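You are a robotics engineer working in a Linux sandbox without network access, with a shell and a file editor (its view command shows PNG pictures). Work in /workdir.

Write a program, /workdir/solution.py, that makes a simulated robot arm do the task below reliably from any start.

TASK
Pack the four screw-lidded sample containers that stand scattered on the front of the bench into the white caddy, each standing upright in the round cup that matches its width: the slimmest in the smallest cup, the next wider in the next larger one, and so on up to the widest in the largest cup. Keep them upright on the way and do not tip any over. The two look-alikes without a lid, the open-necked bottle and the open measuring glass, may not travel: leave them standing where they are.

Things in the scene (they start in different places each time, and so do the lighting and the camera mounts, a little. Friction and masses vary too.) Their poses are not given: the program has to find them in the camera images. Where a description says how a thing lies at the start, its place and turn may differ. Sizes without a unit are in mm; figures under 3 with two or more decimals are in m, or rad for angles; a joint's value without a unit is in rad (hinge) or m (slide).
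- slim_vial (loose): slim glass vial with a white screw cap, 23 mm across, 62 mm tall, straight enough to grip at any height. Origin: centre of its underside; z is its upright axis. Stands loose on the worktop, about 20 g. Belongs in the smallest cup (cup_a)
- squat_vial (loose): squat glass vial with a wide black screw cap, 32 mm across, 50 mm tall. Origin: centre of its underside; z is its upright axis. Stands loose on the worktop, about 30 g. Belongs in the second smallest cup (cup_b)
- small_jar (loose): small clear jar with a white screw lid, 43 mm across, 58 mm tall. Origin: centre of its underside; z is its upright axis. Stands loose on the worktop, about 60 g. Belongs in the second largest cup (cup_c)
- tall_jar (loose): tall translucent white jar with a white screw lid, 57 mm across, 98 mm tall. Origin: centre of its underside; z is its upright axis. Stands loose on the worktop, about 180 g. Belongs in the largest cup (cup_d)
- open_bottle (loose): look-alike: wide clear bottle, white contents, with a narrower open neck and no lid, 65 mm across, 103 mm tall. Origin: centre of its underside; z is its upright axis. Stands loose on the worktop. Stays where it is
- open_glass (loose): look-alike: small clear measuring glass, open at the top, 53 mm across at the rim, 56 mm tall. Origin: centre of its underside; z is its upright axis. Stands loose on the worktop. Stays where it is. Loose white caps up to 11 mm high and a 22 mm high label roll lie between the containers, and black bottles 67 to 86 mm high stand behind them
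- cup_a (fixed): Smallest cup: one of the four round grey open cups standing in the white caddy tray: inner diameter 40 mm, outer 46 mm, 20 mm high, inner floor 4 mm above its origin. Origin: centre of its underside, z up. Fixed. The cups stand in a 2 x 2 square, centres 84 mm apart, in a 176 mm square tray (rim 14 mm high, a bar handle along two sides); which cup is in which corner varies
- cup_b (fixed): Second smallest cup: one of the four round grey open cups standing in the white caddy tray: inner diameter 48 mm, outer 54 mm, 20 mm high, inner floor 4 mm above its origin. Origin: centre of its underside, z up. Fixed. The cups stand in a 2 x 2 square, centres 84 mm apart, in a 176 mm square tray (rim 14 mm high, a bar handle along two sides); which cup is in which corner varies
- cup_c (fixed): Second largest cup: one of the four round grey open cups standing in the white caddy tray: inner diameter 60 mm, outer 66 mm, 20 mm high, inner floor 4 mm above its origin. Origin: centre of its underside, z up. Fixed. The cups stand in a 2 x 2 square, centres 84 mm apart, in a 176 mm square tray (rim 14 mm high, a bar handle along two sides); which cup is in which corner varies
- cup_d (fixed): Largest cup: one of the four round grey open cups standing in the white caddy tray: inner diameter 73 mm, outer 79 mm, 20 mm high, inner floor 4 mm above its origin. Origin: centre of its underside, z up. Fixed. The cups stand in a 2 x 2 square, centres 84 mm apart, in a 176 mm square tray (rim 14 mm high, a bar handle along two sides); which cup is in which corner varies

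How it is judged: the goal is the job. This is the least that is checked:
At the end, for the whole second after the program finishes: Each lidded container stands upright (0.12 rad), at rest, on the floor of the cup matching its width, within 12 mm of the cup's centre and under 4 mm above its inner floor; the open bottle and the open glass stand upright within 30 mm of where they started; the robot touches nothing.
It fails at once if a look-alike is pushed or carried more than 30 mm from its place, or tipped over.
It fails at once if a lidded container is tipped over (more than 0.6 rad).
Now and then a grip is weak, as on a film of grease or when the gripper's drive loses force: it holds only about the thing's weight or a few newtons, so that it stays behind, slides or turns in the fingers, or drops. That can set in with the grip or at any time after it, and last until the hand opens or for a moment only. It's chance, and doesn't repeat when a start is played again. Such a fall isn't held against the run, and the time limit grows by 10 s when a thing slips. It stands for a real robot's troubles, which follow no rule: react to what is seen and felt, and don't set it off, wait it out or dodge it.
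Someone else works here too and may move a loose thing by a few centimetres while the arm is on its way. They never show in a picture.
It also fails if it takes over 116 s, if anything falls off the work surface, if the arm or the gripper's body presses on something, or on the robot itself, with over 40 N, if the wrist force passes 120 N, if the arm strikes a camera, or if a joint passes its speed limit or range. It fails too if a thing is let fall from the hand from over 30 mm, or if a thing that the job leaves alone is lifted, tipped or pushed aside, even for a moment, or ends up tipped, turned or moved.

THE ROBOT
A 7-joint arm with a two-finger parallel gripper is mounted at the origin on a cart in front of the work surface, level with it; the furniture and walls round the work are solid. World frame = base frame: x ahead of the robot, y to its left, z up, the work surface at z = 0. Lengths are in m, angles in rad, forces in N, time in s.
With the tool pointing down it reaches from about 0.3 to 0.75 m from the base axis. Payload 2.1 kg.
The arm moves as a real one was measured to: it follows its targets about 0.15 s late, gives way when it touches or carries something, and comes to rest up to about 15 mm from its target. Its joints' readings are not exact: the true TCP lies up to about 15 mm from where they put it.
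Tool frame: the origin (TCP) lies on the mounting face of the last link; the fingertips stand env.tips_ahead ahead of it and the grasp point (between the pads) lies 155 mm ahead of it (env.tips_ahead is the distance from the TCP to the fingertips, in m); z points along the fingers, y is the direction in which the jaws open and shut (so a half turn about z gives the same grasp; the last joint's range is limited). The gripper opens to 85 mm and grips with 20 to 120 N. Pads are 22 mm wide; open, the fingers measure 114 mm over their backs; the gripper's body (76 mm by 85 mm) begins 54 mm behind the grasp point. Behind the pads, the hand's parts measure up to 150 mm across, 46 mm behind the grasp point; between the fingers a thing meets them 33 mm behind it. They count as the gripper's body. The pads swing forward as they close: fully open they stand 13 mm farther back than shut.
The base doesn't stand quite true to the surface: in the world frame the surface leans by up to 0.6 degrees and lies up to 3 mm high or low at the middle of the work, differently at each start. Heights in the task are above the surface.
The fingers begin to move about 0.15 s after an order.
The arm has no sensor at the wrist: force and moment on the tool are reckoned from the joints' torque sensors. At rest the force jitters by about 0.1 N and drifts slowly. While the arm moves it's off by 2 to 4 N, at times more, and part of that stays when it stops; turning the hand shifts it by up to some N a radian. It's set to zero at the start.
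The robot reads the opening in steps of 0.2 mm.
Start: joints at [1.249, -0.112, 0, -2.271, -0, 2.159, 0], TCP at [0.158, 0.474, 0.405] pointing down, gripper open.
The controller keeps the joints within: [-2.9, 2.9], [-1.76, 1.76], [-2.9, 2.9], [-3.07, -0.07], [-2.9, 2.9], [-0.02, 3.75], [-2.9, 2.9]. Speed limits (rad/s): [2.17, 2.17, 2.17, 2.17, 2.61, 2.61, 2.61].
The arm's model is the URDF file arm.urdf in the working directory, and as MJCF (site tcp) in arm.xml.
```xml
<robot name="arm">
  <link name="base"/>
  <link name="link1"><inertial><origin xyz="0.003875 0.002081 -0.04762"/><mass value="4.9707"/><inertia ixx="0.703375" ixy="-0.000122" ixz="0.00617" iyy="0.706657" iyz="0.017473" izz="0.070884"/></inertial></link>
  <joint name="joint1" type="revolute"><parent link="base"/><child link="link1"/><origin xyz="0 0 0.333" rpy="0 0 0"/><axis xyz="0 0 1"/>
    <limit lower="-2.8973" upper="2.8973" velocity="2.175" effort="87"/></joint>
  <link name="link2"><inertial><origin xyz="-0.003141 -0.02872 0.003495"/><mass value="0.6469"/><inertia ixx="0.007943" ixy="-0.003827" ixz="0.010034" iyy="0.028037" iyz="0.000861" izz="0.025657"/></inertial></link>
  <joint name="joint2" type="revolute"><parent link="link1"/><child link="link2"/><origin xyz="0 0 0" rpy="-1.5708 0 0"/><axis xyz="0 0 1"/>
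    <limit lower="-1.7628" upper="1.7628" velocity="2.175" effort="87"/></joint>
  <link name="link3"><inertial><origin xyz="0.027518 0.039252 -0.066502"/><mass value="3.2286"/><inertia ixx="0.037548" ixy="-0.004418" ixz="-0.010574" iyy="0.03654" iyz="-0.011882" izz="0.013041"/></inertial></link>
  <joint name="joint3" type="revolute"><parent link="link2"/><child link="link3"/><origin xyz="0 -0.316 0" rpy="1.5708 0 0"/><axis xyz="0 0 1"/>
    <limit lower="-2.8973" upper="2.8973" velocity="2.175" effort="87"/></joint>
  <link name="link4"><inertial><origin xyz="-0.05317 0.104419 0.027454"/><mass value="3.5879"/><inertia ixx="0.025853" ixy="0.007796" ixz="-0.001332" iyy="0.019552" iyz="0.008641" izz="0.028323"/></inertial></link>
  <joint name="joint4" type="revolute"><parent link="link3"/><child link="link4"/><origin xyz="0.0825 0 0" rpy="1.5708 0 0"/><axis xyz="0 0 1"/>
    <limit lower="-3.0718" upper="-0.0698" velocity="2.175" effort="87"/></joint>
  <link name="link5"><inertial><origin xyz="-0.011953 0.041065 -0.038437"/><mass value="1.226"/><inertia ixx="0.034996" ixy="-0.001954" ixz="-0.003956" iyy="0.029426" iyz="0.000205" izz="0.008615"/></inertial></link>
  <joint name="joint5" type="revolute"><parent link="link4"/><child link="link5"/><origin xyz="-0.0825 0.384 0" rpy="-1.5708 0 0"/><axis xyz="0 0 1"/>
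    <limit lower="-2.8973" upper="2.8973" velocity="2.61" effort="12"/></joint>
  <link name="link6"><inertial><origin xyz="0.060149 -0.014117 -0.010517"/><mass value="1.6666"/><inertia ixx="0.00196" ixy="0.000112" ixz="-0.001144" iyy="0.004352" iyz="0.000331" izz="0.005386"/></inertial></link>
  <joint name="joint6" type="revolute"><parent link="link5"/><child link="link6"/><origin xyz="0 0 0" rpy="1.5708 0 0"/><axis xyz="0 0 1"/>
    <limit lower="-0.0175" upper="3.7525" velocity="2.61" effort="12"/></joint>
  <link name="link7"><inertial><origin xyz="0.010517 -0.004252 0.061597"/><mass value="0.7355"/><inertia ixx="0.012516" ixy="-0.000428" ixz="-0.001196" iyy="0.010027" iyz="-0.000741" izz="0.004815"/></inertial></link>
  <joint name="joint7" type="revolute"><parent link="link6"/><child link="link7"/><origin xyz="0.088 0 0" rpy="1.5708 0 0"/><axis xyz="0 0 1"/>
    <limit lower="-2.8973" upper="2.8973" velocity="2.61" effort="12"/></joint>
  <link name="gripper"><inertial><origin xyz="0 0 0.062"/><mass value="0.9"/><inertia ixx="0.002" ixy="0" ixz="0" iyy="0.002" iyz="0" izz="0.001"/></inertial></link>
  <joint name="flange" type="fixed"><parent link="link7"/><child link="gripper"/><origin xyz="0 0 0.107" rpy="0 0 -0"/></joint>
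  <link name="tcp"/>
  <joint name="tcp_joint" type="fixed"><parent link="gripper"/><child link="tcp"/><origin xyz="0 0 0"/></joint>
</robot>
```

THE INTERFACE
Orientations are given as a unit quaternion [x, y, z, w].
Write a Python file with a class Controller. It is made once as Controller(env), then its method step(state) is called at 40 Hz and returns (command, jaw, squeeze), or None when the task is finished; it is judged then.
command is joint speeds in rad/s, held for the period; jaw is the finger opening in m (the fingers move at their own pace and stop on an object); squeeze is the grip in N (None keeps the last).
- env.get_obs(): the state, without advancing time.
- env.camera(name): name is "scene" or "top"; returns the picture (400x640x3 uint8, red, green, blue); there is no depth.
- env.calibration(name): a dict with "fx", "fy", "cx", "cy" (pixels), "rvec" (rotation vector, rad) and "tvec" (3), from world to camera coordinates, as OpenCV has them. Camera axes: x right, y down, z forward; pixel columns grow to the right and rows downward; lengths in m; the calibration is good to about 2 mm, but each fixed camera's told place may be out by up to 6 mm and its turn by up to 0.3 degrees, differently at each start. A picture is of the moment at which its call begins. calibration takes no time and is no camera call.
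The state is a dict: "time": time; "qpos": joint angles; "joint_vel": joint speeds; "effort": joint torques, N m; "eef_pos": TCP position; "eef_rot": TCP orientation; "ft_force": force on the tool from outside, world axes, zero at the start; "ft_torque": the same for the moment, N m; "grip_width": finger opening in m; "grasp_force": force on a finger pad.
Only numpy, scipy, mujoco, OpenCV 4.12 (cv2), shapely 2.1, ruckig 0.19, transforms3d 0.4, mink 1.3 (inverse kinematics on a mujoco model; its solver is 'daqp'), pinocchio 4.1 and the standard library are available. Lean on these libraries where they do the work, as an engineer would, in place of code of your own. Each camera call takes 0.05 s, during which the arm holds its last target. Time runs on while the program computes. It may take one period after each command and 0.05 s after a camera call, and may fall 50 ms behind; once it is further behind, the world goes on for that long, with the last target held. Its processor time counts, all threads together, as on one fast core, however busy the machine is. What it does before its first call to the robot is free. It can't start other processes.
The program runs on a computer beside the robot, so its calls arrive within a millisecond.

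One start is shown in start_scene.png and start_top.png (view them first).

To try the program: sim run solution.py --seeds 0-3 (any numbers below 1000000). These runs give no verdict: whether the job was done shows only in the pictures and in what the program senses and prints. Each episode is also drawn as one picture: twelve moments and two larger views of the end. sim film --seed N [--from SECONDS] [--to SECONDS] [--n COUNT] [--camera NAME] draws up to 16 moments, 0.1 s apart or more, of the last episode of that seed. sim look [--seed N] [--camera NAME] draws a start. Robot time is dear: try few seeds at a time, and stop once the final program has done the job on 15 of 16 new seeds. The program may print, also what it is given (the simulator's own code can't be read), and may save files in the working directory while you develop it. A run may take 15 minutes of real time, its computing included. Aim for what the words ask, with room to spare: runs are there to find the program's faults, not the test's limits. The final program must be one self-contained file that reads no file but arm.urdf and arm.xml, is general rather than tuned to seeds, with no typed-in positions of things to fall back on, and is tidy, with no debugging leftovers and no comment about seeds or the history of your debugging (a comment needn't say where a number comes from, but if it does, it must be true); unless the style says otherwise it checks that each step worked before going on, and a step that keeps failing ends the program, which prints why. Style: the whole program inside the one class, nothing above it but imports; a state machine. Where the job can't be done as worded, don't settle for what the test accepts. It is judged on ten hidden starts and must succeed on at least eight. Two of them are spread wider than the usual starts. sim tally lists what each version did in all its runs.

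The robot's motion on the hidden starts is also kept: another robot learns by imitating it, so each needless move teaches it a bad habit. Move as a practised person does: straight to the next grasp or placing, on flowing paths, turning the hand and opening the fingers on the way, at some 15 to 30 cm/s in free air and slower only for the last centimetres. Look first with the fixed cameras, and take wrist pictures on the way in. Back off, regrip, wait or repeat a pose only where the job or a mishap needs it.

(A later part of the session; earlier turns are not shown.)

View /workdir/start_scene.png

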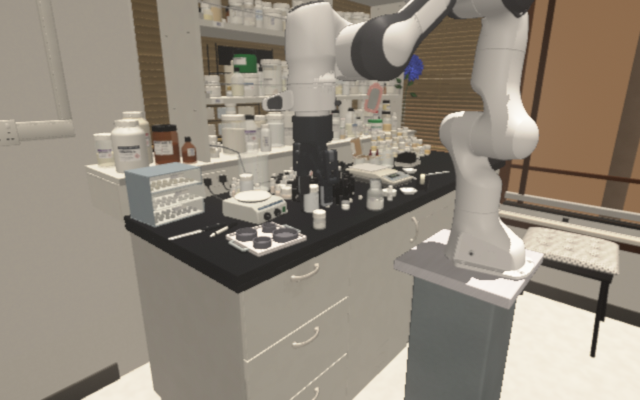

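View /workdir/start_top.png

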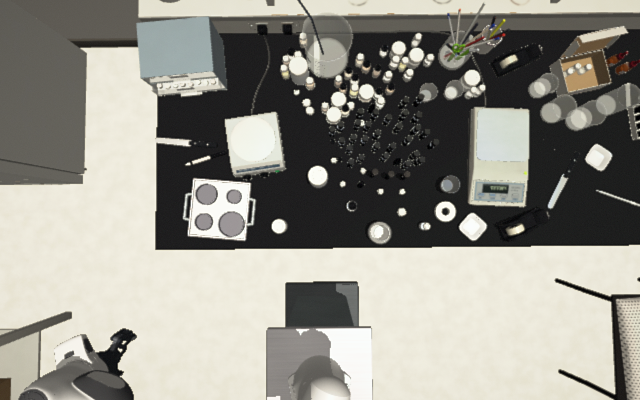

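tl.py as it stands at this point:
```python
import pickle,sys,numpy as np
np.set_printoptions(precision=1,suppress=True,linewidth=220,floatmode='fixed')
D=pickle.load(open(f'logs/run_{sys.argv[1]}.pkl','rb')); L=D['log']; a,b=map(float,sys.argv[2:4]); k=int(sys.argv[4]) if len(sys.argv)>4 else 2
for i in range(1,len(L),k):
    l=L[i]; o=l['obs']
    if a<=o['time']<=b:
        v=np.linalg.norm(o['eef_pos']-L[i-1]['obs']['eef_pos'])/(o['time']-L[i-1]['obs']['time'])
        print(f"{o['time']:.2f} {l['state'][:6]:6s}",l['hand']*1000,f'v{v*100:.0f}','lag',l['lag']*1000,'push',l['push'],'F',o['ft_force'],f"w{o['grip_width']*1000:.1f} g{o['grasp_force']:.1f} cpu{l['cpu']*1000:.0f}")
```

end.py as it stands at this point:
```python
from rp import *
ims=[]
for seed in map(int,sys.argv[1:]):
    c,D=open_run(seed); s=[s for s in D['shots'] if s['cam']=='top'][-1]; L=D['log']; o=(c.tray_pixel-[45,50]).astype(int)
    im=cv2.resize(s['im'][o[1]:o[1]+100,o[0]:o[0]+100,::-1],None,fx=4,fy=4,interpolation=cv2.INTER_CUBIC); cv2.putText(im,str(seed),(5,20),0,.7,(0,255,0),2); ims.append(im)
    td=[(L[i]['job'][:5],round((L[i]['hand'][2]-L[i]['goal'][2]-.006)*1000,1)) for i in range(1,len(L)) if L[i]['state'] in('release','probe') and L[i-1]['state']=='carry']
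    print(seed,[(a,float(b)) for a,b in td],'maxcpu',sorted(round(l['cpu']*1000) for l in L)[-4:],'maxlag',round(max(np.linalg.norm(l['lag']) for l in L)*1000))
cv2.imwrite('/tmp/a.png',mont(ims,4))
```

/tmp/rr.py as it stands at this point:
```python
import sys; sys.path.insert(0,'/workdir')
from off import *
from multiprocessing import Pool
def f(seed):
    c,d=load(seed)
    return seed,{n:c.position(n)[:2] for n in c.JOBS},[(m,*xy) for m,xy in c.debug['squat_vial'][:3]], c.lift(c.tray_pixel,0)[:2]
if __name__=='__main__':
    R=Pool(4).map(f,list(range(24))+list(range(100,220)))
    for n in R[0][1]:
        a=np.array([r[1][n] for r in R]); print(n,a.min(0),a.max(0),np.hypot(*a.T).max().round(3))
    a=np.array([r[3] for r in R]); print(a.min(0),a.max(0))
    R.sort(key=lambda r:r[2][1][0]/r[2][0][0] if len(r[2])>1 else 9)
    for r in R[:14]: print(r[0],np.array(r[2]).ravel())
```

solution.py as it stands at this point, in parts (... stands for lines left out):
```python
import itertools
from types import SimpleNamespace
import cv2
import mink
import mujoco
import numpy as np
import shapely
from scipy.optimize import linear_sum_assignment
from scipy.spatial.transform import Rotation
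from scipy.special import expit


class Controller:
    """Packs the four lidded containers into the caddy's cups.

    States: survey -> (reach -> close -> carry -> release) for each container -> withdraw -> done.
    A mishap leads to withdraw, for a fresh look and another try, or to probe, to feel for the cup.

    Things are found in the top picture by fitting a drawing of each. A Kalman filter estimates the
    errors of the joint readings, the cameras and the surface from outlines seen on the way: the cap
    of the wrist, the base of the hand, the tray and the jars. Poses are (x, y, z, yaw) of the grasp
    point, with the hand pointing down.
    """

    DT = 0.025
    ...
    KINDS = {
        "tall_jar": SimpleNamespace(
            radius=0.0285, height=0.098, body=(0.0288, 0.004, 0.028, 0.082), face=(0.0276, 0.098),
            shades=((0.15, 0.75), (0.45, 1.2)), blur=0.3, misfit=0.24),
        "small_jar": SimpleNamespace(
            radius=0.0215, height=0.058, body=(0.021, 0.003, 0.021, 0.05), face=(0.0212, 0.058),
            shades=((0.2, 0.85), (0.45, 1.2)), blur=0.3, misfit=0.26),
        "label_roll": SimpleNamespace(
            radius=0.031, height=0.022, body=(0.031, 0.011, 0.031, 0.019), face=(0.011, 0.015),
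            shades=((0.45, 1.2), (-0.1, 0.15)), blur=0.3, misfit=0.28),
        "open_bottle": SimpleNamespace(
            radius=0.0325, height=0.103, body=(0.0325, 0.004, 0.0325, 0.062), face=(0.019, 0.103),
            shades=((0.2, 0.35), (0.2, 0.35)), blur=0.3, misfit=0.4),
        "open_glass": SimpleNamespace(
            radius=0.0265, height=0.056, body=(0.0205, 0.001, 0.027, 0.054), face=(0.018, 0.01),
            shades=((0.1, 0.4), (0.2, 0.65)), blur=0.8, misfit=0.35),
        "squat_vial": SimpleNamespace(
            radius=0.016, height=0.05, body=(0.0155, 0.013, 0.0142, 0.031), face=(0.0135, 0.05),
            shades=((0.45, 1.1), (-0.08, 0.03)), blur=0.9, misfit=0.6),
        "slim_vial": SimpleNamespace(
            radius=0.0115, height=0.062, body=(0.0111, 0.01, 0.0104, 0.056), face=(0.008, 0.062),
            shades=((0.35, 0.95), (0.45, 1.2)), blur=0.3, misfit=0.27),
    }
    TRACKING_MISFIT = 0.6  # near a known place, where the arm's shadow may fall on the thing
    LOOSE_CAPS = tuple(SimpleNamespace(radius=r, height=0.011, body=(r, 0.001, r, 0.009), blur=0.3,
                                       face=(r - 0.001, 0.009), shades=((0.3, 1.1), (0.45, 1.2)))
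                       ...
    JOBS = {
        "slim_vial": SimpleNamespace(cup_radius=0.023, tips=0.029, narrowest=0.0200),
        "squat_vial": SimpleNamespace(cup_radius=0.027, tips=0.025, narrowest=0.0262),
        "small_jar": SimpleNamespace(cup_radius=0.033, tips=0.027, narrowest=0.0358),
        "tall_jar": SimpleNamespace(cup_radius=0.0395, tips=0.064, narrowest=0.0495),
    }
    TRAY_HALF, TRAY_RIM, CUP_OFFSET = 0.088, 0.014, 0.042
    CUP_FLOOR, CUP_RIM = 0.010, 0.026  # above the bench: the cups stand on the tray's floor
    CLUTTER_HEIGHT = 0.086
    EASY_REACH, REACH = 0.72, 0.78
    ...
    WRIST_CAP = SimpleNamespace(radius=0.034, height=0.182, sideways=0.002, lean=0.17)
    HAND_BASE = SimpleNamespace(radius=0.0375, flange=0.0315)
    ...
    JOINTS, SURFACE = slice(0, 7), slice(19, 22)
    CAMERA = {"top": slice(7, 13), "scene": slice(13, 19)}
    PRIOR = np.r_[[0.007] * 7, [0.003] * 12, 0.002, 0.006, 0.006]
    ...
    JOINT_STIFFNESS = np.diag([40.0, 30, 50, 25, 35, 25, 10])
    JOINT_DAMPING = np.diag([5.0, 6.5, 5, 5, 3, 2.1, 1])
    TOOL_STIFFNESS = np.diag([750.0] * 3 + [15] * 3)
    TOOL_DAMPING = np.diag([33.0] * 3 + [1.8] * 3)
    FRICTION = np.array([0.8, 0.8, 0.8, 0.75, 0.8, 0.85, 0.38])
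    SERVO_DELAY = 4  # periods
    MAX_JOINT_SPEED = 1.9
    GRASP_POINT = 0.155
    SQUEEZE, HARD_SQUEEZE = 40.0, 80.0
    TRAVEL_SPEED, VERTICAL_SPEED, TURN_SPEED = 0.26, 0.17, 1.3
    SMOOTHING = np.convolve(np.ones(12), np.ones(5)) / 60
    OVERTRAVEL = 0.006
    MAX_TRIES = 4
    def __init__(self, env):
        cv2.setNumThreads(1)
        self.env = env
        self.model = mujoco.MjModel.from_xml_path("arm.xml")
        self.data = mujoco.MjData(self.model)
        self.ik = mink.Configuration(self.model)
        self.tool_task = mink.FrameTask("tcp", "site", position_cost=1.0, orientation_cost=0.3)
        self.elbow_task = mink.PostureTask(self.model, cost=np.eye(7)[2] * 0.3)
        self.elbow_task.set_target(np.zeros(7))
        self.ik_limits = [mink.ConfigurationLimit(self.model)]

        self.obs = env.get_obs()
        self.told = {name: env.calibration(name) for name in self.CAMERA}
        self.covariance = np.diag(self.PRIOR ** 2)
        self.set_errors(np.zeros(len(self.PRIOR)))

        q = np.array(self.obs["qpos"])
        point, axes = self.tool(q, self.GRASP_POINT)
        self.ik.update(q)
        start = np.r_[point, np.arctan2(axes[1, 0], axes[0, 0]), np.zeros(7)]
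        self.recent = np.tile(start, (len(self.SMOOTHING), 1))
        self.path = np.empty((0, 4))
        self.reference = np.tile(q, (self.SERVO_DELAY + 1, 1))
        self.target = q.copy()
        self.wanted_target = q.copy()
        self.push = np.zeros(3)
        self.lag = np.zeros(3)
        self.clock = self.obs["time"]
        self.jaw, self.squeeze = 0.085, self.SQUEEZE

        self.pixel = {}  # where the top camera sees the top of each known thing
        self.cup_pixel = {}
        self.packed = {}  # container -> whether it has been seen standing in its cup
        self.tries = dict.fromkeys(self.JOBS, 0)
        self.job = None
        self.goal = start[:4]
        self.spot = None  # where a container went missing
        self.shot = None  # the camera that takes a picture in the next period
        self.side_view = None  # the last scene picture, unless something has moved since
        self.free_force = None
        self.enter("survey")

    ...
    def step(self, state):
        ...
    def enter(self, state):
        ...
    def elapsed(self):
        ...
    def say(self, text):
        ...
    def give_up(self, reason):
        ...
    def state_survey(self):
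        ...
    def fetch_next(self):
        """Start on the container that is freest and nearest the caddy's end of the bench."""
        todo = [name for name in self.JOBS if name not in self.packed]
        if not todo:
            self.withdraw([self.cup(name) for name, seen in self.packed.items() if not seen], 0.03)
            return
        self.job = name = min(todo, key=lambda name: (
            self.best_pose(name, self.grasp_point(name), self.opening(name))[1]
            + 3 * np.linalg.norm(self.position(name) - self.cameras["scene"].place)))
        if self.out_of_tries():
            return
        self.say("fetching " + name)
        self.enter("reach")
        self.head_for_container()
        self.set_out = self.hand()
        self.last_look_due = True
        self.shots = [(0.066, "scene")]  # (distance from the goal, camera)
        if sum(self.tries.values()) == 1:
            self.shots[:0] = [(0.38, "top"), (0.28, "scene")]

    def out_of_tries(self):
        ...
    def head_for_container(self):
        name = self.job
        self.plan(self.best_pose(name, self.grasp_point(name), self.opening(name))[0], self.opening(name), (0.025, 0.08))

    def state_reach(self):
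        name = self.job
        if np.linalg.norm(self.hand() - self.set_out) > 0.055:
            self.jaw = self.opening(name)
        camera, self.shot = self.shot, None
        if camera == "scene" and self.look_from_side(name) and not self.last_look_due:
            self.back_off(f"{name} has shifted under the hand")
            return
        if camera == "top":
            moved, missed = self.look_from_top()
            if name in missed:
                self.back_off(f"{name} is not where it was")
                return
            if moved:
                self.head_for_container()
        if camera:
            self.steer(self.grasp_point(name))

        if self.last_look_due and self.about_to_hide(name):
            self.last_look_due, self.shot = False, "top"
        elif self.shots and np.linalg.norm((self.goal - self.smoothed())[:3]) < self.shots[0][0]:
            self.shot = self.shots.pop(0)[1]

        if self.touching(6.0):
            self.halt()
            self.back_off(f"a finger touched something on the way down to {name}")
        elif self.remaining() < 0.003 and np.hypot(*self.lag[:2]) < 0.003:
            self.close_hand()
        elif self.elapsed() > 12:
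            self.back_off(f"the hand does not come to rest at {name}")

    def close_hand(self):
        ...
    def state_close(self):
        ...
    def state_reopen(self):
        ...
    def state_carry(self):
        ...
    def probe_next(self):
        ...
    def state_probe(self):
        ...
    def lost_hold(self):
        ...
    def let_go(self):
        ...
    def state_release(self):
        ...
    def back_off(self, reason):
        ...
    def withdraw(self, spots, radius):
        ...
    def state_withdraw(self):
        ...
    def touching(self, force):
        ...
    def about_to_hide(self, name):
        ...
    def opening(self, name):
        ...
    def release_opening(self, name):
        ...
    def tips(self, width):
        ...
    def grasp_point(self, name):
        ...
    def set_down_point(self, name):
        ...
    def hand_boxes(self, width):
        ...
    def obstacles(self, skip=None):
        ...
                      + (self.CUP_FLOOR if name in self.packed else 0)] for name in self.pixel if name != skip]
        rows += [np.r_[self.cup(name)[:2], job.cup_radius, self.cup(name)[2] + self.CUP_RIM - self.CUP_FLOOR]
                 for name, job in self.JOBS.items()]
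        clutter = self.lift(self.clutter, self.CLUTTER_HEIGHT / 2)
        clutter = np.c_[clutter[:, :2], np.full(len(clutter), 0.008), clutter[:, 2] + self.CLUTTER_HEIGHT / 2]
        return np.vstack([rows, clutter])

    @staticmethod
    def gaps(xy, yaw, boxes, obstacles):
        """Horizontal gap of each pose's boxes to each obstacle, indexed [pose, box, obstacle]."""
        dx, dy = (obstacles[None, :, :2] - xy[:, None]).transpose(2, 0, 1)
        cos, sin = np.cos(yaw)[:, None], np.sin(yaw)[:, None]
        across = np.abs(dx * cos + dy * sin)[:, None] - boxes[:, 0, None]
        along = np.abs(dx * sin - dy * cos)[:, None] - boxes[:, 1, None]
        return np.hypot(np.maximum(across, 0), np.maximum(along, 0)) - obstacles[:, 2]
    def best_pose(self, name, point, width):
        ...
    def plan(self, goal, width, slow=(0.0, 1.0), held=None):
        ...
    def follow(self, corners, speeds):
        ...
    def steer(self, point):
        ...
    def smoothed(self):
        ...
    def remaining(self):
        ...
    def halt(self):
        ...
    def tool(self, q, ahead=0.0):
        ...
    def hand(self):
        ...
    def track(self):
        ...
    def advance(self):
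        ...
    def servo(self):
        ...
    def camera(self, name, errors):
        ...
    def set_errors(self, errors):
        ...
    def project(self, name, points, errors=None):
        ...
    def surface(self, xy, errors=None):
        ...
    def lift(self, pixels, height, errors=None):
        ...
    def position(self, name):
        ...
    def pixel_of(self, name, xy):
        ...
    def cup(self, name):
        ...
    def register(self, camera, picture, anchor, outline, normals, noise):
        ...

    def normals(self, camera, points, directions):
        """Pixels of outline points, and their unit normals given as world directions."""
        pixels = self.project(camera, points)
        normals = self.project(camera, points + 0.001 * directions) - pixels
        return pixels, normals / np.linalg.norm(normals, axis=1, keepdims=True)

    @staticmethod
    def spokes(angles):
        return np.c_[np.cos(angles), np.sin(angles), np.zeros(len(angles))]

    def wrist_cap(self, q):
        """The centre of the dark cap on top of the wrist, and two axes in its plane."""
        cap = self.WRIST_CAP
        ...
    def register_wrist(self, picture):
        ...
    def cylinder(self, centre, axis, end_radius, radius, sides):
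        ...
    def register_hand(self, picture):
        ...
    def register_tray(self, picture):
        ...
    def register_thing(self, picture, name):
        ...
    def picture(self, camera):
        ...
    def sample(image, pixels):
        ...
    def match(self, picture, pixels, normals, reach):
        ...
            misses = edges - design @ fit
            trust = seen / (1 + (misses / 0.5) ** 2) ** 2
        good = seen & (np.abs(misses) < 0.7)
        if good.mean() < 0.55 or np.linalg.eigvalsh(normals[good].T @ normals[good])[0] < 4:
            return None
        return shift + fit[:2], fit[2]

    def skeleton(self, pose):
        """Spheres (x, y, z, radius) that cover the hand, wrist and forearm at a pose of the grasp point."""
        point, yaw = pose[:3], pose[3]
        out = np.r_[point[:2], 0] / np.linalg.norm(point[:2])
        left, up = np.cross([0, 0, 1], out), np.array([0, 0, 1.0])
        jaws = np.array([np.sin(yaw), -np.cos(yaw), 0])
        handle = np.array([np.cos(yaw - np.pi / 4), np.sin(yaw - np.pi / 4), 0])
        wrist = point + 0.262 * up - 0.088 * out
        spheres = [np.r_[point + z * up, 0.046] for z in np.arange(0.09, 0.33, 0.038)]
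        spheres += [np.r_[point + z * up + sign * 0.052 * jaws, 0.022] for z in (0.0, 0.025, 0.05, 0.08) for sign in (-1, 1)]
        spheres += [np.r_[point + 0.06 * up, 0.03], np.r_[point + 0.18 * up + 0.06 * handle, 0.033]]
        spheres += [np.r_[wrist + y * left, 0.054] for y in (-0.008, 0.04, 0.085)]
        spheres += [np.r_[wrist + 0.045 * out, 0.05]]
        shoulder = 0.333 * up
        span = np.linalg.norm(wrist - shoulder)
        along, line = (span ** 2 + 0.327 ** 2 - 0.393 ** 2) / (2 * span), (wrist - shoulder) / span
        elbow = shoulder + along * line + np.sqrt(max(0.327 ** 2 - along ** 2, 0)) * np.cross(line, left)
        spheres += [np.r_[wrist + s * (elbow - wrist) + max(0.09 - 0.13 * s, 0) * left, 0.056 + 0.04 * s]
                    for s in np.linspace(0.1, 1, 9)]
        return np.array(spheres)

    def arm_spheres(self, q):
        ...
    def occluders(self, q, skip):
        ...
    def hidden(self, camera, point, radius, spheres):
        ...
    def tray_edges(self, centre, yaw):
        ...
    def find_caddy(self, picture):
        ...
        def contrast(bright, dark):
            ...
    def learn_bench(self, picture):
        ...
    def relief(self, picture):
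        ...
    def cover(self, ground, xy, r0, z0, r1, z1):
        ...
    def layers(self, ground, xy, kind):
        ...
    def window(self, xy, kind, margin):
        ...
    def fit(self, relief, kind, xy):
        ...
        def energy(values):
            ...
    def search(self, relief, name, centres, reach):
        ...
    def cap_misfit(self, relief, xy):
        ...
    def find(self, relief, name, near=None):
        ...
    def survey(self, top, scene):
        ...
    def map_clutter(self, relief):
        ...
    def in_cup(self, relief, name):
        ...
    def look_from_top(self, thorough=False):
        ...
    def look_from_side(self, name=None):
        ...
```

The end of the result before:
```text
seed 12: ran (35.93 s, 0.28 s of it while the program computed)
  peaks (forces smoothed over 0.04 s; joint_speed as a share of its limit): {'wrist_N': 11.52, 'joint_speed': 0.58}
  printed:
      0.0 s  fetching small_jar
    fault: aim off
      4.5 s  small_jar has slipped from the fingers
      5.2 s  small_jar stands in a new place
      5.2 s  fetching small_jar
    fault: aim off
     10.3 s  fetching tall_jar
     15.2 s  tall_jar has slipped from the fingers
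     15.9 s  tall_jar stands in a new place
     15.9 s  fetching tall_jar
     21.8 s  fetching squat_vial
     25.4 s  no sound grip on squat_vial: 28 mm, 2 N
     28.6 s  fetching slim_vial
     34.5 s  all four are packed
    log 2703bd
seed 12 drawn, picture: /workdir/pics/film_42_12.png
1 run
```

```bash
cd /workdir && export OMP_NUM_THREADS=1 && python tl.py 912 3.6 5.0 2; echo; python tl.py 912 9.2 10.6 2; echo;  python tl.py 912 25.2 26.4 4; python end.py 912
```

View /tmp/a.png

```text
3.60 close  [534.0 -52.4  50.3] v5 lag [-0.3 -0.3 -0.6] push [ 0.3 -0.2  1.1] F [-0.8  0.3  0.4] w77.0 g0.0 cpu14
3.70 close  [533.6 -52.4  46.3] v3 lag [ 0.0 -0.3 -0.5] push [ 0.3 -0.3  1.1] F [-0.4 -0.0  0.5] w77.0 g0.0 cpu1
3.75 close  [533.5 -52.3  45.0] v2 lag [ 0.1 -0.3 -0.2] push [ 0.3 -0.3  1.1] F [-0.3  0.4 -0.7] w74.6 g0.0 cpu0
3.80 close  [533.3 -52.3  44.4] v1 lag [ 0.3 -0.3  0.0] push [ 0.3 -0.3  1.1] F [-0.9  0.3 -0.8] w67.8 g0.0 cpu1
3.85 close  [533.3 -52.3  44.4] v0 lag [ 0.3 -0.4 -0.0] push [ 0.3 -0.3  1.1] F [-0.2  0.1 -0.0] w60.7 g0.0 cpu2
3.90 close  [533.3 -52.3  44.4] v0 lag [ 0.3 -0.4 -0.1] push [ 0.4 -0.4  1.0] F [-0.7  0.3 -0.6] w53.3 g0.0 cpu1
3.95 close  [533.3 -52.3  44.4] v0 lag [ 0.3 -0.4 -0.1] push [ 0.4 -0.4  1.0] F [-0.6  0.3 -0.3] w45.7 g0.0 cpu1
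4.00 carry  [533.3 -52.4  44.5] v0 lag [ 0.2 -0.3 -0.2] push [ 0.4 -0.4  1.0] F [-8.8  0.6 23.5] w38.2 g40.3 cpu4
4.05 carry  [533.8 -52.4  45.3] v1 lag [-0.2 -0.3 -1.1] push [ 0.4 -0.4  1.0] F [-0.8  0.6 -0.1] w38.1 g40.6 cpu1
4.10 carry  [533.7 -52.4  45.1] v0 lag [-0.2 -0.3 -0.9] push [ 0.4 -0.5  0.9] F [-1.2  0.1 -1.4] w38.1 g40.6 cpu1
4.15 carry  [533.7 -52.4  45.2] v0 lag [-0.2 -0.3 -0.3] push [ 0.4 -0.5  0.8] F [-1.1  0.2 -1.4] w38.1 g40.6 cpu1
4.20 carry  [533.9 -52.4  45.8] v2 lag [-0.3 -0.3  0.8] push [ 0.3 -0.5  0.9] F [-0.6  0.2 -1.6] w37.5 g44.4 cpu0
4.25 carry  [533.9 -52.4  47.8] v5 lag [-0.4 -0.3  2.1] push [ 0.3 -0.5  1.0] F [-0.8  0.5 -2.5] w37.5 g43.6 cpu1
4.30 carry  [533.8 -52.4  51.4] v8 lag [-0.3 -0.3  3.1] push [ 0.3 -0.6  1.2] F [-0.4  0.4 -3.2] w38.2 g20.6 cpu1
4.35 carry  [533.9 -52.4  56.8] v12 lag [-0.4 -0.3  3.7] push [ 0.3 -0.6  1.5] F [-0.6  0.3 -2.7] w38.2 g16.8 cpu1
4.40 carry  [534.0 -52.4  64.0] v15 lag [-0.6 -0.3  3.9] push [ 0.2 -0.6  1.7] F [-0.5 -0.1 -1.8] w38.2 g5.0 cpu1
4.45 carry  [534.1 -52.4  72.8] v18 lag [-0.7 -0.2  3.3] push [ 0.2 -0.6  1.9] F [-1.4 -0.1 -0.4] w35.8 g8.8 cpu1
4.50 carry  [534.2 -52.4  82.4] v19 lag [-0.8  0.2  2.2] push [ 0.1 -0.6  2.1] F [-1.6  0.7 -1.3] w28.0 g0.0 cpu2
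4.55 withdr [533.9 -52.0  92.0] v19 lag [-0.7  0.6  1.1] push [ 0.1 -0.6  2.2] F [-1.7 -0.5 -0.5] w20.1 g0.0 cpu9
4.60 withdr [533.5 -50.9 101.3] v19 lag [-0.5  0.7  0.3] push [ 0.0 -0.5  2.2] F [-2.1 -0.6 -0.5] w11.9 g0.0 cpu1
4.65 withdr [533.0 -49.3 110.2] v18 lag [-0.3  0.7 -0.2] push [-0.0 -0.5  2.2] F [-1.7 -0.1 -1.2] w4.0 g0.0 cpu2
4.70 withdr [532.2 -46.8 118.6] v18 lag [-0.4  0.8 -0.5] push [-0.0 -0.4  2.2] F [-0.2 -0.2 -0.1] w0.2 g0.0 cpu0
4.75 withdr [531.0 -42.9 126.3] v17 lag [-0.8  1.0 -0.8] push [-0.1 -0.3  2.1] F [ 0.3 -1.0  0.4] w6.1 g0.0 cpu1
4.80 withdr [528.8 -37.2 132.7] v18 lag [-1.1  1.0 -0.9] push [-0.2 -0.3  2.1] F [-0.6 -1.7  0.3] w13.5 g0.0 cpu1
4.85 withdr [525.4 -29.7 137.9] v20 lag [-1.2  0.6 -0.6] push [-0.3 -0.2  2.0] F [-0.6 -2.5  0.4] w20.9 g0.0 cpu1
4.90 withdr [521.1 -20.7 141.9] v23 lag [-1.3  0.1 -0.2] push [-0.4 -0.2  2.0] F [-0.9 -2.2  0.2] w28.4 g0.0 cpu1
4.95 withdr [515.7 -10.1 145.1] v25 lag [-1.2 -0.4  0.2] push [-0.4 -0.2  2.0] F [-0.3 -1.0  1.5] w36.0 g0.0 cpu1
5.00 withdr [509.6   1.5 147.7] v27 lag [-1.0 -1.1  0.7] push [-0.5 -0.3  2.0] F [-0.3 -1.3  0.4] w43.4 g0.0 cpu1

9.20 carry  [461.9 283.3 118.1] v26 lag [ 0.4  0.5 -1.0] push [ 0.5 -0.3  2.0] F [ 0.1 -1.7  0.5] w38.1 g40.9 cpu0
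9.25 carry  [459.5 295.5 114.2] v26 lag [ 0.4  0.5 -0.9] push [ 0.5 -0.3  1.9] F [ 0.6 -2.3 -0.1] w38.1 g40.9 cpu1
9.30 carry  [457.2 307.7 110.3] v26 lag [ 0.3  0.4 -0.9] push [ 0.6 -0.2  1.8] F [ 0.2 -0.5 -0.1] w38.1 g40.9 cpu1
9.35 carry  [454.9 319.1 106.1] v24 lag [ 0.4 -0.1 -1.0] push [ 0.6 -0.2  1.8] F [-0.8 -0.3  0.4] w38.1 g40.9 cpu1
9.40 carry  [453.0 329.0 101.3] v22 lag [ 0.4 -0.7 -1.1] push [ 0.6 -0.3  1.7] F [-1.0 -0.0  0.0] w38.1 g40.9 cpu0
9.45 carry  [451.5 336.6  95.6] v18 lag [ 0.5 -1.1 -0.9] push [ 0.6 -0.3  1.6] F [-0.6 -0.7 -0.0] w38.1 g40.9 cpu1
9.50 carry  [450.5 341.6  89.5] v15 lag [ 0.4 -0.9 -0.5] push [ 0.7 -0.4  1.5] F [-0.3 -0.5  0.8] w38.1 g40.9 cpu1
9.55 carry  [449.9 344.5  83.6] v13 lag [ 0.3 -0.5  0.1] push [ 0.7 -0.5  1.6] F [-0.2 -0.4 -0.1] w38.1 g40.9 cpu1
9.60 carry  [449.8 345.3  78.1] v11 lag [ 0.2 -0.0  0.6] push [ 0.7 -0.5  1.6] F [-0.5  0.2 -0.2] w38.1 g40.9 cpu1
9.65 carry  [449.9 345.0  73.5] v9 lag [0.0 0.6 0.8] push [ 0.7 -0.4  1.6] F [-0.4 -1.0 -0.4] w38.1 g40.9 cpu1
9.70 carry  [450.0 344.8  70.0] v6 lag [-0.1  0.8  0.8] push [ 0.7 -0.4  1.7] F [-0.3 -1.1 -0.6] w38.1 g40.9 cpu0
9.75 carry  [450.0 344.9  67.6] v4 lag [-0.1  0.7  0.6] push [ 0.7 -0.3  1.8] F [-1.0 -1.3  2.0] w38.1 g41.1 cpu0
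9.80 carry  [450.5 344.8  66.2] v3 lag [-0.6  0.8 -0.3] push [ 0.7 -0.3  1.7] F [-0.2 -1.9  1.0] w38.1 g40.9 cpu0
9.85 carry  [450.6 344.8  64.9] v3 lag [-0.7  0.8 -1.2] push [ 0.6 -0.2  1.7] F [ 0.1 -1.8  0.8] w38.1 g40.9 cpu1
9.90 carry  [450.6 344.8  63.1] v4 lag [-0.7  0.8 -1.7] push [ 0.6 -0.1  1.6] F [ 0.2 -2.4  0.7] w38.1 g40.9 cpu0
9.95 carry  [450.6 344.8  61.0] v4 lag [-0.7  0.8 -1.8] push [ 0.5 -0.1  1.4] F [-0.3 -1.4  1.1] w38.1 g40.9 cpu1
10.00 carry  [450.5 344.7  58.5] v5 lag [-0.6  0.9 -1.6] push [ 0.5 -0.0  1.3] F [ 0.2 -1.0  0.7] w38.1 g40.9 cpu0
10.05 carry  [450.5 344.6  55.9] v5 lag [-0.5  1.0 -1.2] push [0.4 0.0 1.2] F [ 0.8 -1.8  0.0] w38.1 g40.9 cpu1
10.10 carry  [450.3 344.6  53.3] v5 lag [-0.4  1.0 -0.7] push [0.4 0.1 1.1] F [ 0.6 -1.5 -0.7] w38.1 g40.9 cpu1
10.15 releas [450.8 344.4  53.0] v2 lag [-1.1  0.6 -1.9] push [0.4 0.2 1.0] F [ 0.8 -0.9 -0.0] w38.1 g40.9 cpu21
10.30 releas [451.9 345.3  55.3] v4 lag [-2.1 -0.3 -2.8] push [0.2 0.2 0.9] F [ 0.6 -0.6 -1.4] w40.5 g0.0 cpu1
10.35 reach  [452.5 345.9  57.0] v3 lag [-2.7 -0.8 -4.6] push [0.0 0.1 0.6] F [ 0.5 -0.2  1.2] w47.6 g0.0 cpu1
10.40 reach  [452.5 346.0  57.1] v1 lag [-2.7 -0.8 -4.6] push [-0.2  0.1  0.4] F [-0.4 -1.5  0.1] w55.0 g0.0 cpu1
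10.45 reach  [451.9 345.8  56.1] v2 lag [-2.1 -0.5 -3.4] push [-0.4  0.0  0.2] F [ 0.2 -0.6 -0.8] w62.3 g0.0 cpu1
10.50 reach  [450.8 345.3  55.5] v1 lag [-1.0  0.0 -1.7] push [-0.5 -0.0  0.0] F [-0.2 -1.1 -0.6] w64.9 g0.0 cpu1
10.55 reach  [449.9 345.0  55.9] v2 lag [-0.0  0.5  0.4] push [-0.5  0.0  0.0] F [-0.2 -1.1 -1.1] w65.0 g0.0 cpu1
10.60 reach  [449.3 344.8  57.6] v5 lag [0.6 0.8 2.6] push [-0.4  0.1  0.2] F [-0.1 -0.8 -1.7] w65.0 g0.0 cpu1

25.25 close  [439.3  18.6  44.6] v0 lag [ 0.4  0.2 -1.2] push [0.1 0.8 0.7] F [-0.2  1.6  0.2] w28.2 g2.0 cpu1
25.35 close  [439.3  18.6  44.6] v0 lag [ 0.4  0.2 -1.2] push [0.2 0.8 0.5] F [-0.2  1.6  0.1] w28.2 g2.0 cpu1
25.45 reopen [439.3  18.6  44.6] v0 lag [ 0.4  0.2 -1.2] push [0.2 0.8 0.3] F [-0.2  1.7  0.1] w28.2 g2.0 cpu1
25.55 reopen [439.3  18.6  44.6] v0 lag [ 0.4  0.2 -1.2] push [0.3 0.8 0.1] F [-0.2  1.7  0.2] w28.2 g39.4 cpu1
25.65 reopen [439.3  18.6  44.6] v0 lag [ 0.4  0.2 -1.2] push [ 0.4  0.9 -0.1] F [-0.2  1.8  0.6] w34.3 g0.0 cpu1
25.75 reopen [439.3  18.6  44.6] v0 lag [ 0.4  0.2 -1.2] push [ 0.4  0.9 -0.2] F [-0.2  1.8  0.6] w49.0 g0.0 cpu0
25.85 close  [439.3  18.6  44.6] v0 lag [ 0.4  0.2 -1.2] push [ 0.5  0.9 -0.4] F [-0.3  1.9  0.5] w63.7 g0.0 cpu12
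26.00 close  [439.2  18.6  44.5] v0 lag [ 0.4  0.2 -1.1] push [ 0.5  1.0 -0.6] F [-0.3  2.1  0.4] w63.7 g0.0 cpu1
26.10 close  [439.2  18.6  44.5] v0 lag [ 0.5  0.2 -1.1] push [ 0.6  1.0 -0.8] F [-0.2  2.1  0.5] w49.1 g0.0 cpu1
26.20 close  [439.1  18.6  44.3] v0 lag [ 0.6  0.2 -0.9] push [ 0.7  1.0 -0.9] F [0.1 1.7 0.6] w34.1 g0.0 cpu1
26.30 carry  [439.6  18.8  44.8] v0 lag [ 0.0  0.0 -1.4] push [ 0.7  1.0 -1.1] F [-1.1  1.4  1.0] w28.2 g39.6 cpu1
26.40 carry  [439.6  18.8  44.8] v0 lag [ 0.0  0.0 -0.7] push [ 0.7  1.0 -1.3] F [-0.2  1.3  0.6] w28.2 g39.5 cpu1
912 [('small', -1.3), ('tall_', -0.8), ('squat', -0.2), ('slim_', -0.7)] maxcpu [21, 41, 44, 302] maxlag 7
```

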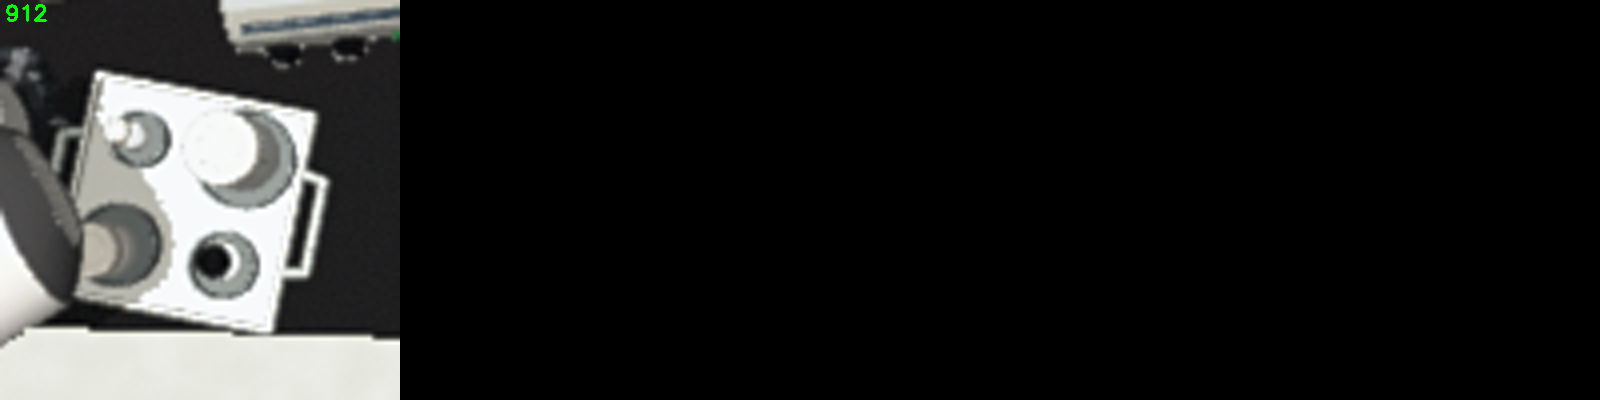

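```bash
cd /workdir && export OMP_NUM_THREADS=1 && cat > faultB.txt <<'E'

Logged = Controller
class Controller(Logged):
    """Injected faults: a move the top camera misses, a set-down aimed at the rim."""
    def plan(s, goal, width, slow=(0.0, 1.0), held=None):
        if held == 'tall_jar':
            goal = goal + 0.0135 * np.array([np.cos(goal[3]), np.sin(goal[3]), 0, 0]); print('fault: aim off')
        Logged.plan(s, goal, width, slow, held)
    def look_from_top(s, thorough=False):
        if s.job == 'slim_vial' and s.state == 'reach' and s.tries[s.job] == 1:
            s.register_wrist(s.picture('top')); return [], []
        return Logged.look_from_top(s, thorough)
E
cat solution.py tail.txt faultB.txt > dev.py; sim run dev.py --seeds 2; ls -t logs | head -1 | xargs -I{} mv logs/{} logs/run_902.pkl; python end.py 902
```

View /tmp/a.png

```text
seed 2: ran (32.45 s, 0.28 s of it while the program computed)
  peaks (forces smoothed over 0.04 s; joint_speed as a share of its limit): {'wrist_N': 9.8, 'joint_speed': 0.38}; upsets: ['slim_vial was moved 19 mm at 2.1 s']
  printed:
      0.0 s  fetching slim_vial
      2.6 s  slim_vial has shifted under the hand
      3.4 s  slim_vial stands in a new place
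      3.4 s  fetching slim_vial
      7.9 s  fetching squat_vial
     12.6 s  fetching tall_jar
    fault: aim off
     18.6 s  tall_jar touched down early: it has slid in the fingers or is on the rim
     21.6 s  fetching small_jar
     31.1 s  all four are packed
    log ffc2ef
seed 2 drawn, picture: /workdir/pics/film_43_2.png
1 run
902 [('slim_', 0.8), ('squat', 0.3), ('tall_', 16.0), ('small', 1.2)] maxcpu [19, 20, 31, 262] maxlag 6
```

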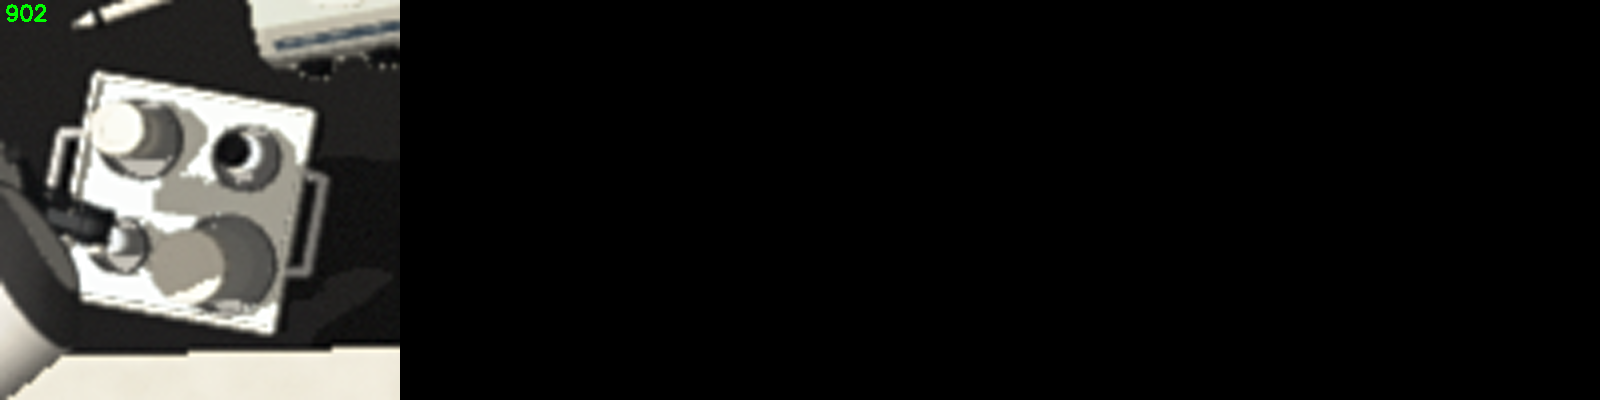

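```bash
cd /workdir && awk 'length>120{print FILENAME":"FNR": "length": "$0}' solution.py; python - <<'E'
import ast,re
s=open('solution.py').read(); t=ast.parse(s)
c=[n for n in t.body if isinstance(n,ast.ClassDef)][0]
for f in c.body:
    if isinstance(f,ast.FunctionDef):
        if not f.name.startswith(('state_','__')) and len(re.findall(r'\.'+f.name+r'\b',s))==0: print('unused method',f.name)
        st={n.id for n in ast.walk(f) if isinstance(n,ast.Name) and isinstance(n.ctx,ast.Store)}|{a.arg for a in f.args.args}
        ld={n.id for n in ast.walk(f) if isinstance(n,ast.Name) and isinstance(n.ctx,ast.Load)}
        if st-ld-{'_'}: print(f.name,st-ld)
    elif isinstance(f,ast.Assign):
        for n in ast.walk(f):
            if isinstance(n,ast.Name) and isinstance(n.ctx,ast.Store) and 'self.'+n.id not in s: print('unused const',n.id)
init=[f for f in c.body if getattr(f,'name','')=='__init__'][0]
A=lambda x,k:{n.attr for n in ast.walk(x) if isinstance(n,ast.Attribute) and isinstance(n.ctx,k) and getattr(n.value,'id','')=='self'}
print('outside init',A(c,ast.Store)-A(init,ast.Store)); print('never read',A(c,ast.Store)-A(c,ast.Load))
E
```

```text
solution.py:203: 121:         self.plan(self.best_pose(name, self.grasp_point(name), self.opening(name))[0], self.opening(name), (0.025, 0.08))
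solution.py:337: 126:             if np.hypot(*pose[:2]) > 0.33 and not any(self.hidden("top", spot + [0, 0, 0.04], radius, arm) for spot in spots):
solution.py:357: 121:             self.say(f"all set down, but cannot see {', '.join(unseen)} in the cup" if unseen else "all four are packed")
solution.py:475: 126:             self.path = self.path + np.minimum(np.arange(1, len(self.path) + 1) / min(len(self.path), 8), 1)[:, None] * change
solution.py:635: 126:             self.covariance[self.JOINTS, self.JOINTS] += 0.1 * np.diag(self.PRIOR[self.JOINTS] ** 2)  # search wider next time
solution.py:676: 124:         pixels, normals = self.cylinder(foot, np.array([0, 0, 1.0]), kind.radius, kind.radius, np.linspace(0.006, 0.028, 8))
solution.py:692: 121:         return cv2.remap(image, flat, None, cv2.INTER_LINEAR, borderMode=cv2.BORDER_REPLICATE).reshape(pixels.shape[:-1])
solution.py:700: 126:         contrast = self.sample(picture.grey, pixels + shifts + normals) - self.sample(picture.grey, pixels + shifts - normals)
solution.py:731: 125:         spheres += [np.r_[point + z * up + sign * 0.052 * jaws, 0.022] for z in (0.0, 0.025, 0.05, 0.08) for sign in (-1, 1)]
solution.py:825: 124:         self.bench = cv2.fillConvexPoly(np.zeros(grey.shape, np.uint8), cv2.convexHull(cv2.findNonZero(np.uint8(bench))), 1)
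solution.py:900: 125:             template = self.layers(self.lift(self.window(centre, kind, 5), 0.0), centre, kind) @ np.mean(kind.shades, axis=1)
solution.py:908: 131:         taken = [(self.position(other)[:2], self.KINDS[other].radius + 0.5 * kind.radius) for other in self.pixel if other != name]
solution.py:912: 121:             if len(fits) < count and np.hypot(*xy) < self.REACH and all(np.hypot(*(xy - at)) > gap for at, gap in taken):
solution.py:927: 132:         fits = [(misfit, xy) for misfit, xy in fits if misfit < (self.KINDS[name].misfit if near is None else self.TRACKING_MISFIT)]
unused method step
skeleton {'self'}
outside init {'first_touch', 'entered', 'white', 'set_out', 'last_look_due', 'clutter', 'tray_yaw', 'grip_width', 'tray_pixel', 'bench', 'first_relief', 'state', 'shots', 'cameras', 'bench_shade', 'probes', 'errors', 'centred', 'hang'}
never read set()
```

```bash
cd /workdir && export OMP_NUM_THREADS=1 && python - <<'E'
s=open('solution.py').read()
def R(a,b):
    global s
    assert s.count(a)==1,a
    s=s.replace(a,b)
R('''    A mishap leads to withdraw, for a fresh look and another try, or to probe, to feel for the cup.
''','''    A mishap leads to reopen (to grip again), to probe (to feel for the cup), or to withdraw (for a
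    fresh look and another try).
''')
R('''        name = self.job
        self.plan(self.best_pose(name, self.grasp_point(name), self.opening(name))[0], self.opening(name), (0.025, 0.08))
''','''        name, width = self.job, self.opening(self.job)
        self.plan(self.best_pose(name, self.grasp_point(name), width)[0], width, (0.025, 0.08))
''')
R('''            if np.hypot(*pose[:2]) > 0.33 and not any(self.hidden("top", spot + [0, 0, 0.04], radius, arm) for spot in spots):
''','''            in_view = not any(self.hidden("top", spot + [0, 0, 0.04], radius, arm) for spot in spots)
            if in_view and np.hypot(*pose[:2]) > 0.33:
''')
R('''        else:
            self.say(f"all set down, but cannot see {', '.join(unseen)} in the cup" if unseen else "all four are packed")
            self.enter("done")
''','''        elif unseen:
            self.give_up(f"all were set down, but cannot see {', '.join(unseen)} in the cup")
        else:
            self.say("all four are packed")
            self.enter("done")
''')
R('''            self.path = self.path + np.minimum(np.arange(1, len(self.path) + 1) / min(len(self.path), 8), 1)[:, None] * change
''','''            ramp = np.minimum(np.arange(1, len(self.path) + 1) / min(len(self.path), 8), 1)
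            self.path = self.path + ramp[:, None] * change
''')
R('''            self.covariance[self.JOINTS, self.JOINTS] += 0.1 * np.diag(self.PRIOR[self.JOINTS] ** 2)  # search wider next time
''','''            # Not found: search wider next time.
            self.covariance[self.JOINTS, self.JOINTS] += 0.1 * np.diag(self.PRIOR[self.JOINTS] ** 2)
''')
R('''kind.radius, kind.radius, np.linspace(0.006, 0.028, 8))''','''kind.radius, kind.radius,
                                        np.linspace(0.006, 0.028, 8))''')
R('''        return cv2.remap(image, flat, None, cv2.INTER_LINEAR, borderMode=cv2.BORDER_REPLICATE).reshape(pixels.shape[:-1])
''','''        values = cv2.remap(image, flat, None, cv2.INTER_LINEAR, borderMode=cv2.BORDER_REPLICATE)
        return values.reshape(pixels.shape[:-1])
''')
R('''        contrast = self.sample(picture.grey, pixels + shifts + normals) - self.sample(picture.grey, pixels + shifts - normals)
''','''        moved = pixels + shifts
        contrast = self.sample(picture.grey, moved + normals) - self.sample(picture.grey, moved - normals)
''')
R('''0.022] for z in (0.0, 0.025, 0.05, 0.08) for sign in (-1, 1)]''','''0.022]
                    for z in (0.0, 0.025, 0.05, 0.08) for sign in (-1, 1)]''')
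R('''        self.bench = cv2.fillConvexPoly(np.zeros(grey.shape, np.uint8), cv2.convexHull(cv2.findNonZero(np.uint8(bench))), 1)
''','''        outline = cv2.convexHull(cv2.findNonZero(np.uint8(bench)))
        self.bench = cv2.fillConvexPoly(np.zeros(grey.shape, np.uint8), outline, 1)
''')
R('''            template = self.layers(self.lift(self.window(centre, kind, 5), 0.0), centre, kind) @ np.mean(kind.shades, axis=1)
            template = cv2.GaussianBlur(np.float32(template), (5, 5), 0.8)
''','''            layers = self.layers(self.lift(self.window(centre, kind, 5), 0.0), centre, kind)
            template = cv2.GaussianBlur(np.float32(layers @ np.mean(kind.shades, axis=1)), (5, 5), 0.8)
''')
R('''+ 0.5 * kind.radius) for other in self.pixel if other != name]''','''+ 0.5 * kind.radius)
                 for other in self.pixel if other != name]''')
R('''            if len(fits) < count and np.hypot(*xy) < self.REACH and all(np.hypot(*(xy - at)) > gap for at, gap in taken):
''','''            if len(fits) == count:
                break
            if np.hypot(*xy) < self.REACH and all(np.hypot(*(xy - at)) > gap for at, gap in taken):
''')
R('''        fits = [(misfit, xy) for misfit, xy in fits if misfit < (self.KINDS[name].misfit if near is None else self.TRACKING_MISFIT)]
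''','''        limit = self.KINDS[name].misfit if near is None else self.TRACKING_MISFIT
        fits = [(misfit, xy) for misfit, xy in fits if misfit < limit]
''')
R('''    def skeleton(self, pose):''','''    @staticmethod
    def skeleton(pose):''')
R('''        self.pixel = {}  # where the top camera sees the top of each known thing
        self.cup_pixel = {}
''','''        # What is known of the scene, kept in pixels of the top camera so that it follows the calibration.
        self.pixel = {}  # the top of each standing thing
        self.cup_pixel = {}
        self.tray_pixel = self.tray_yaw = self.clutter = None
        self.bench = self.bench_shade = self.white = self.first_relief = None

''')
R('''        self.side_view = None  # the last scene picture, unless something has moved since
        self.free_force = None
''','''        self.shots = []  # pictures still to take on the way in, as (distance from the goal, camera)
        self.last_look_due = False  # a top picture just before the arm hides the container
        self.side_view = None  # the last scene picture, unless something has moved since
        self.set_out = None  # where the present reach began
        self.centred, self.grip_width = False, None
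        self.hang = None  # how far the held container's underside is below the grasp point
        self.free_force = self.first_touch = None
        self.probes = []
''')
R('''[(0.066, "scene")]  # (distance from the goal, camera)''','''[(0.066, "scene")]''')
open('solution.py','w').write(s)
E
awk 'length>120' solution.py; python /tmp/rr.py | head -6; sim run solution.py --seeds 300-303
```

```text
slim_vial [ 0.41 -0.41] [0.72 0.11] 0.718
squat_vial [ 0.42 -0.46] [0.69 0.12] 0.717
small_jar [ 0.42 -0.43] [0.71 0.12] 0.709
tall_jar [ 0.43 -0.45] [0.71 0.12] 0.717
[0.49 0.1 ] [0.54 0.38]
140 [ 0.48  0.45 -0.05  0.53  0.45 -0.6   0.83  0.68  0.36]
seed 300: ran (28.02 s, 0.3 s of it while the program computed)
  peaks (forces smoothed over 0.04 s; joint_speed as a share of its limit): {'wrist_N': 10.87, 'joint_speed': 0.42}; upsets: ['slim_vial was moved 15 mm at 2.1 s']
  printed:
      0.0 s  fetching slim_vial
      2.6 s  slim_vial stands in a new place
      6.5 s  fetching squat_vial
     12.2 s  fetching small_jar
     17.5 s  fetching tall_jar
     26.6 s  all four are packed
seed 301: ran (28.75 s, 0.28 s of it while the program computed)
  peaks (forces smoothed over 0.04 s; joint_speed as a share of its limit): {'wrist_N': 11.28, 'joint_speed': 0.4}; upsets: ['slim_vial was moved 23 mm at 2.3 s']
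  printed:
      0.0 s  fetching slim_vial
      2.8 s  slim_vial stands in a new place
      6.3 s  fetching squat_vial
     11.3 s  fetching tall_jar
     19.2 s  fetching small_jar
     27.4 s  all four are packed
seed 302: ran (30.42 s, 0.29 s of it while the program computed)
  peaks (forces smoothed over 0.04 s; joint_speed as a share of its limit): {'wrist_N': 12.31, 'joint_speed': 0.63}; upsets: ['slim_vial was moved 35 mm at 3.3 s']
  printed:
      0.0 s  fetching small_jar
      3.9 s  slim_vial stands in a new place
      7.8 s  fetching tall_jar
     15.4 s  fetching slim_vial
     23.3 s  fetching squat_vial
     29.0 s  stopping: all were set down, but cannot see slim_vial in the cup
seed 303: ran (29.36 s, 0.28 s of it while the program computed)
  peaks (forces smoothed over 0.04 s; joint_speed as a share of its limit): {'wrist_N': 11.07, 'joint_speed': 0.35}
  printed:
      0.0 s  fetching squat_vial
      7.0 s  fetching tall_jar
     12.5 s  fetching small_jar
     18.5 s  fetching slim_vial
     28.0 s  all four are packed
seed 300 drawn, picture: /workdir/pics/film_47_300.png
seed 301 drawn, picture: /workdir/pics/film_47_301.png
seed 302 drawn, picture: /workdir/pics/film_47_302.png
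seed 303 drawn, picture: /workdir/pics/film_47_303.png
4 run
```

View /workdir/pics/film_47_302.png

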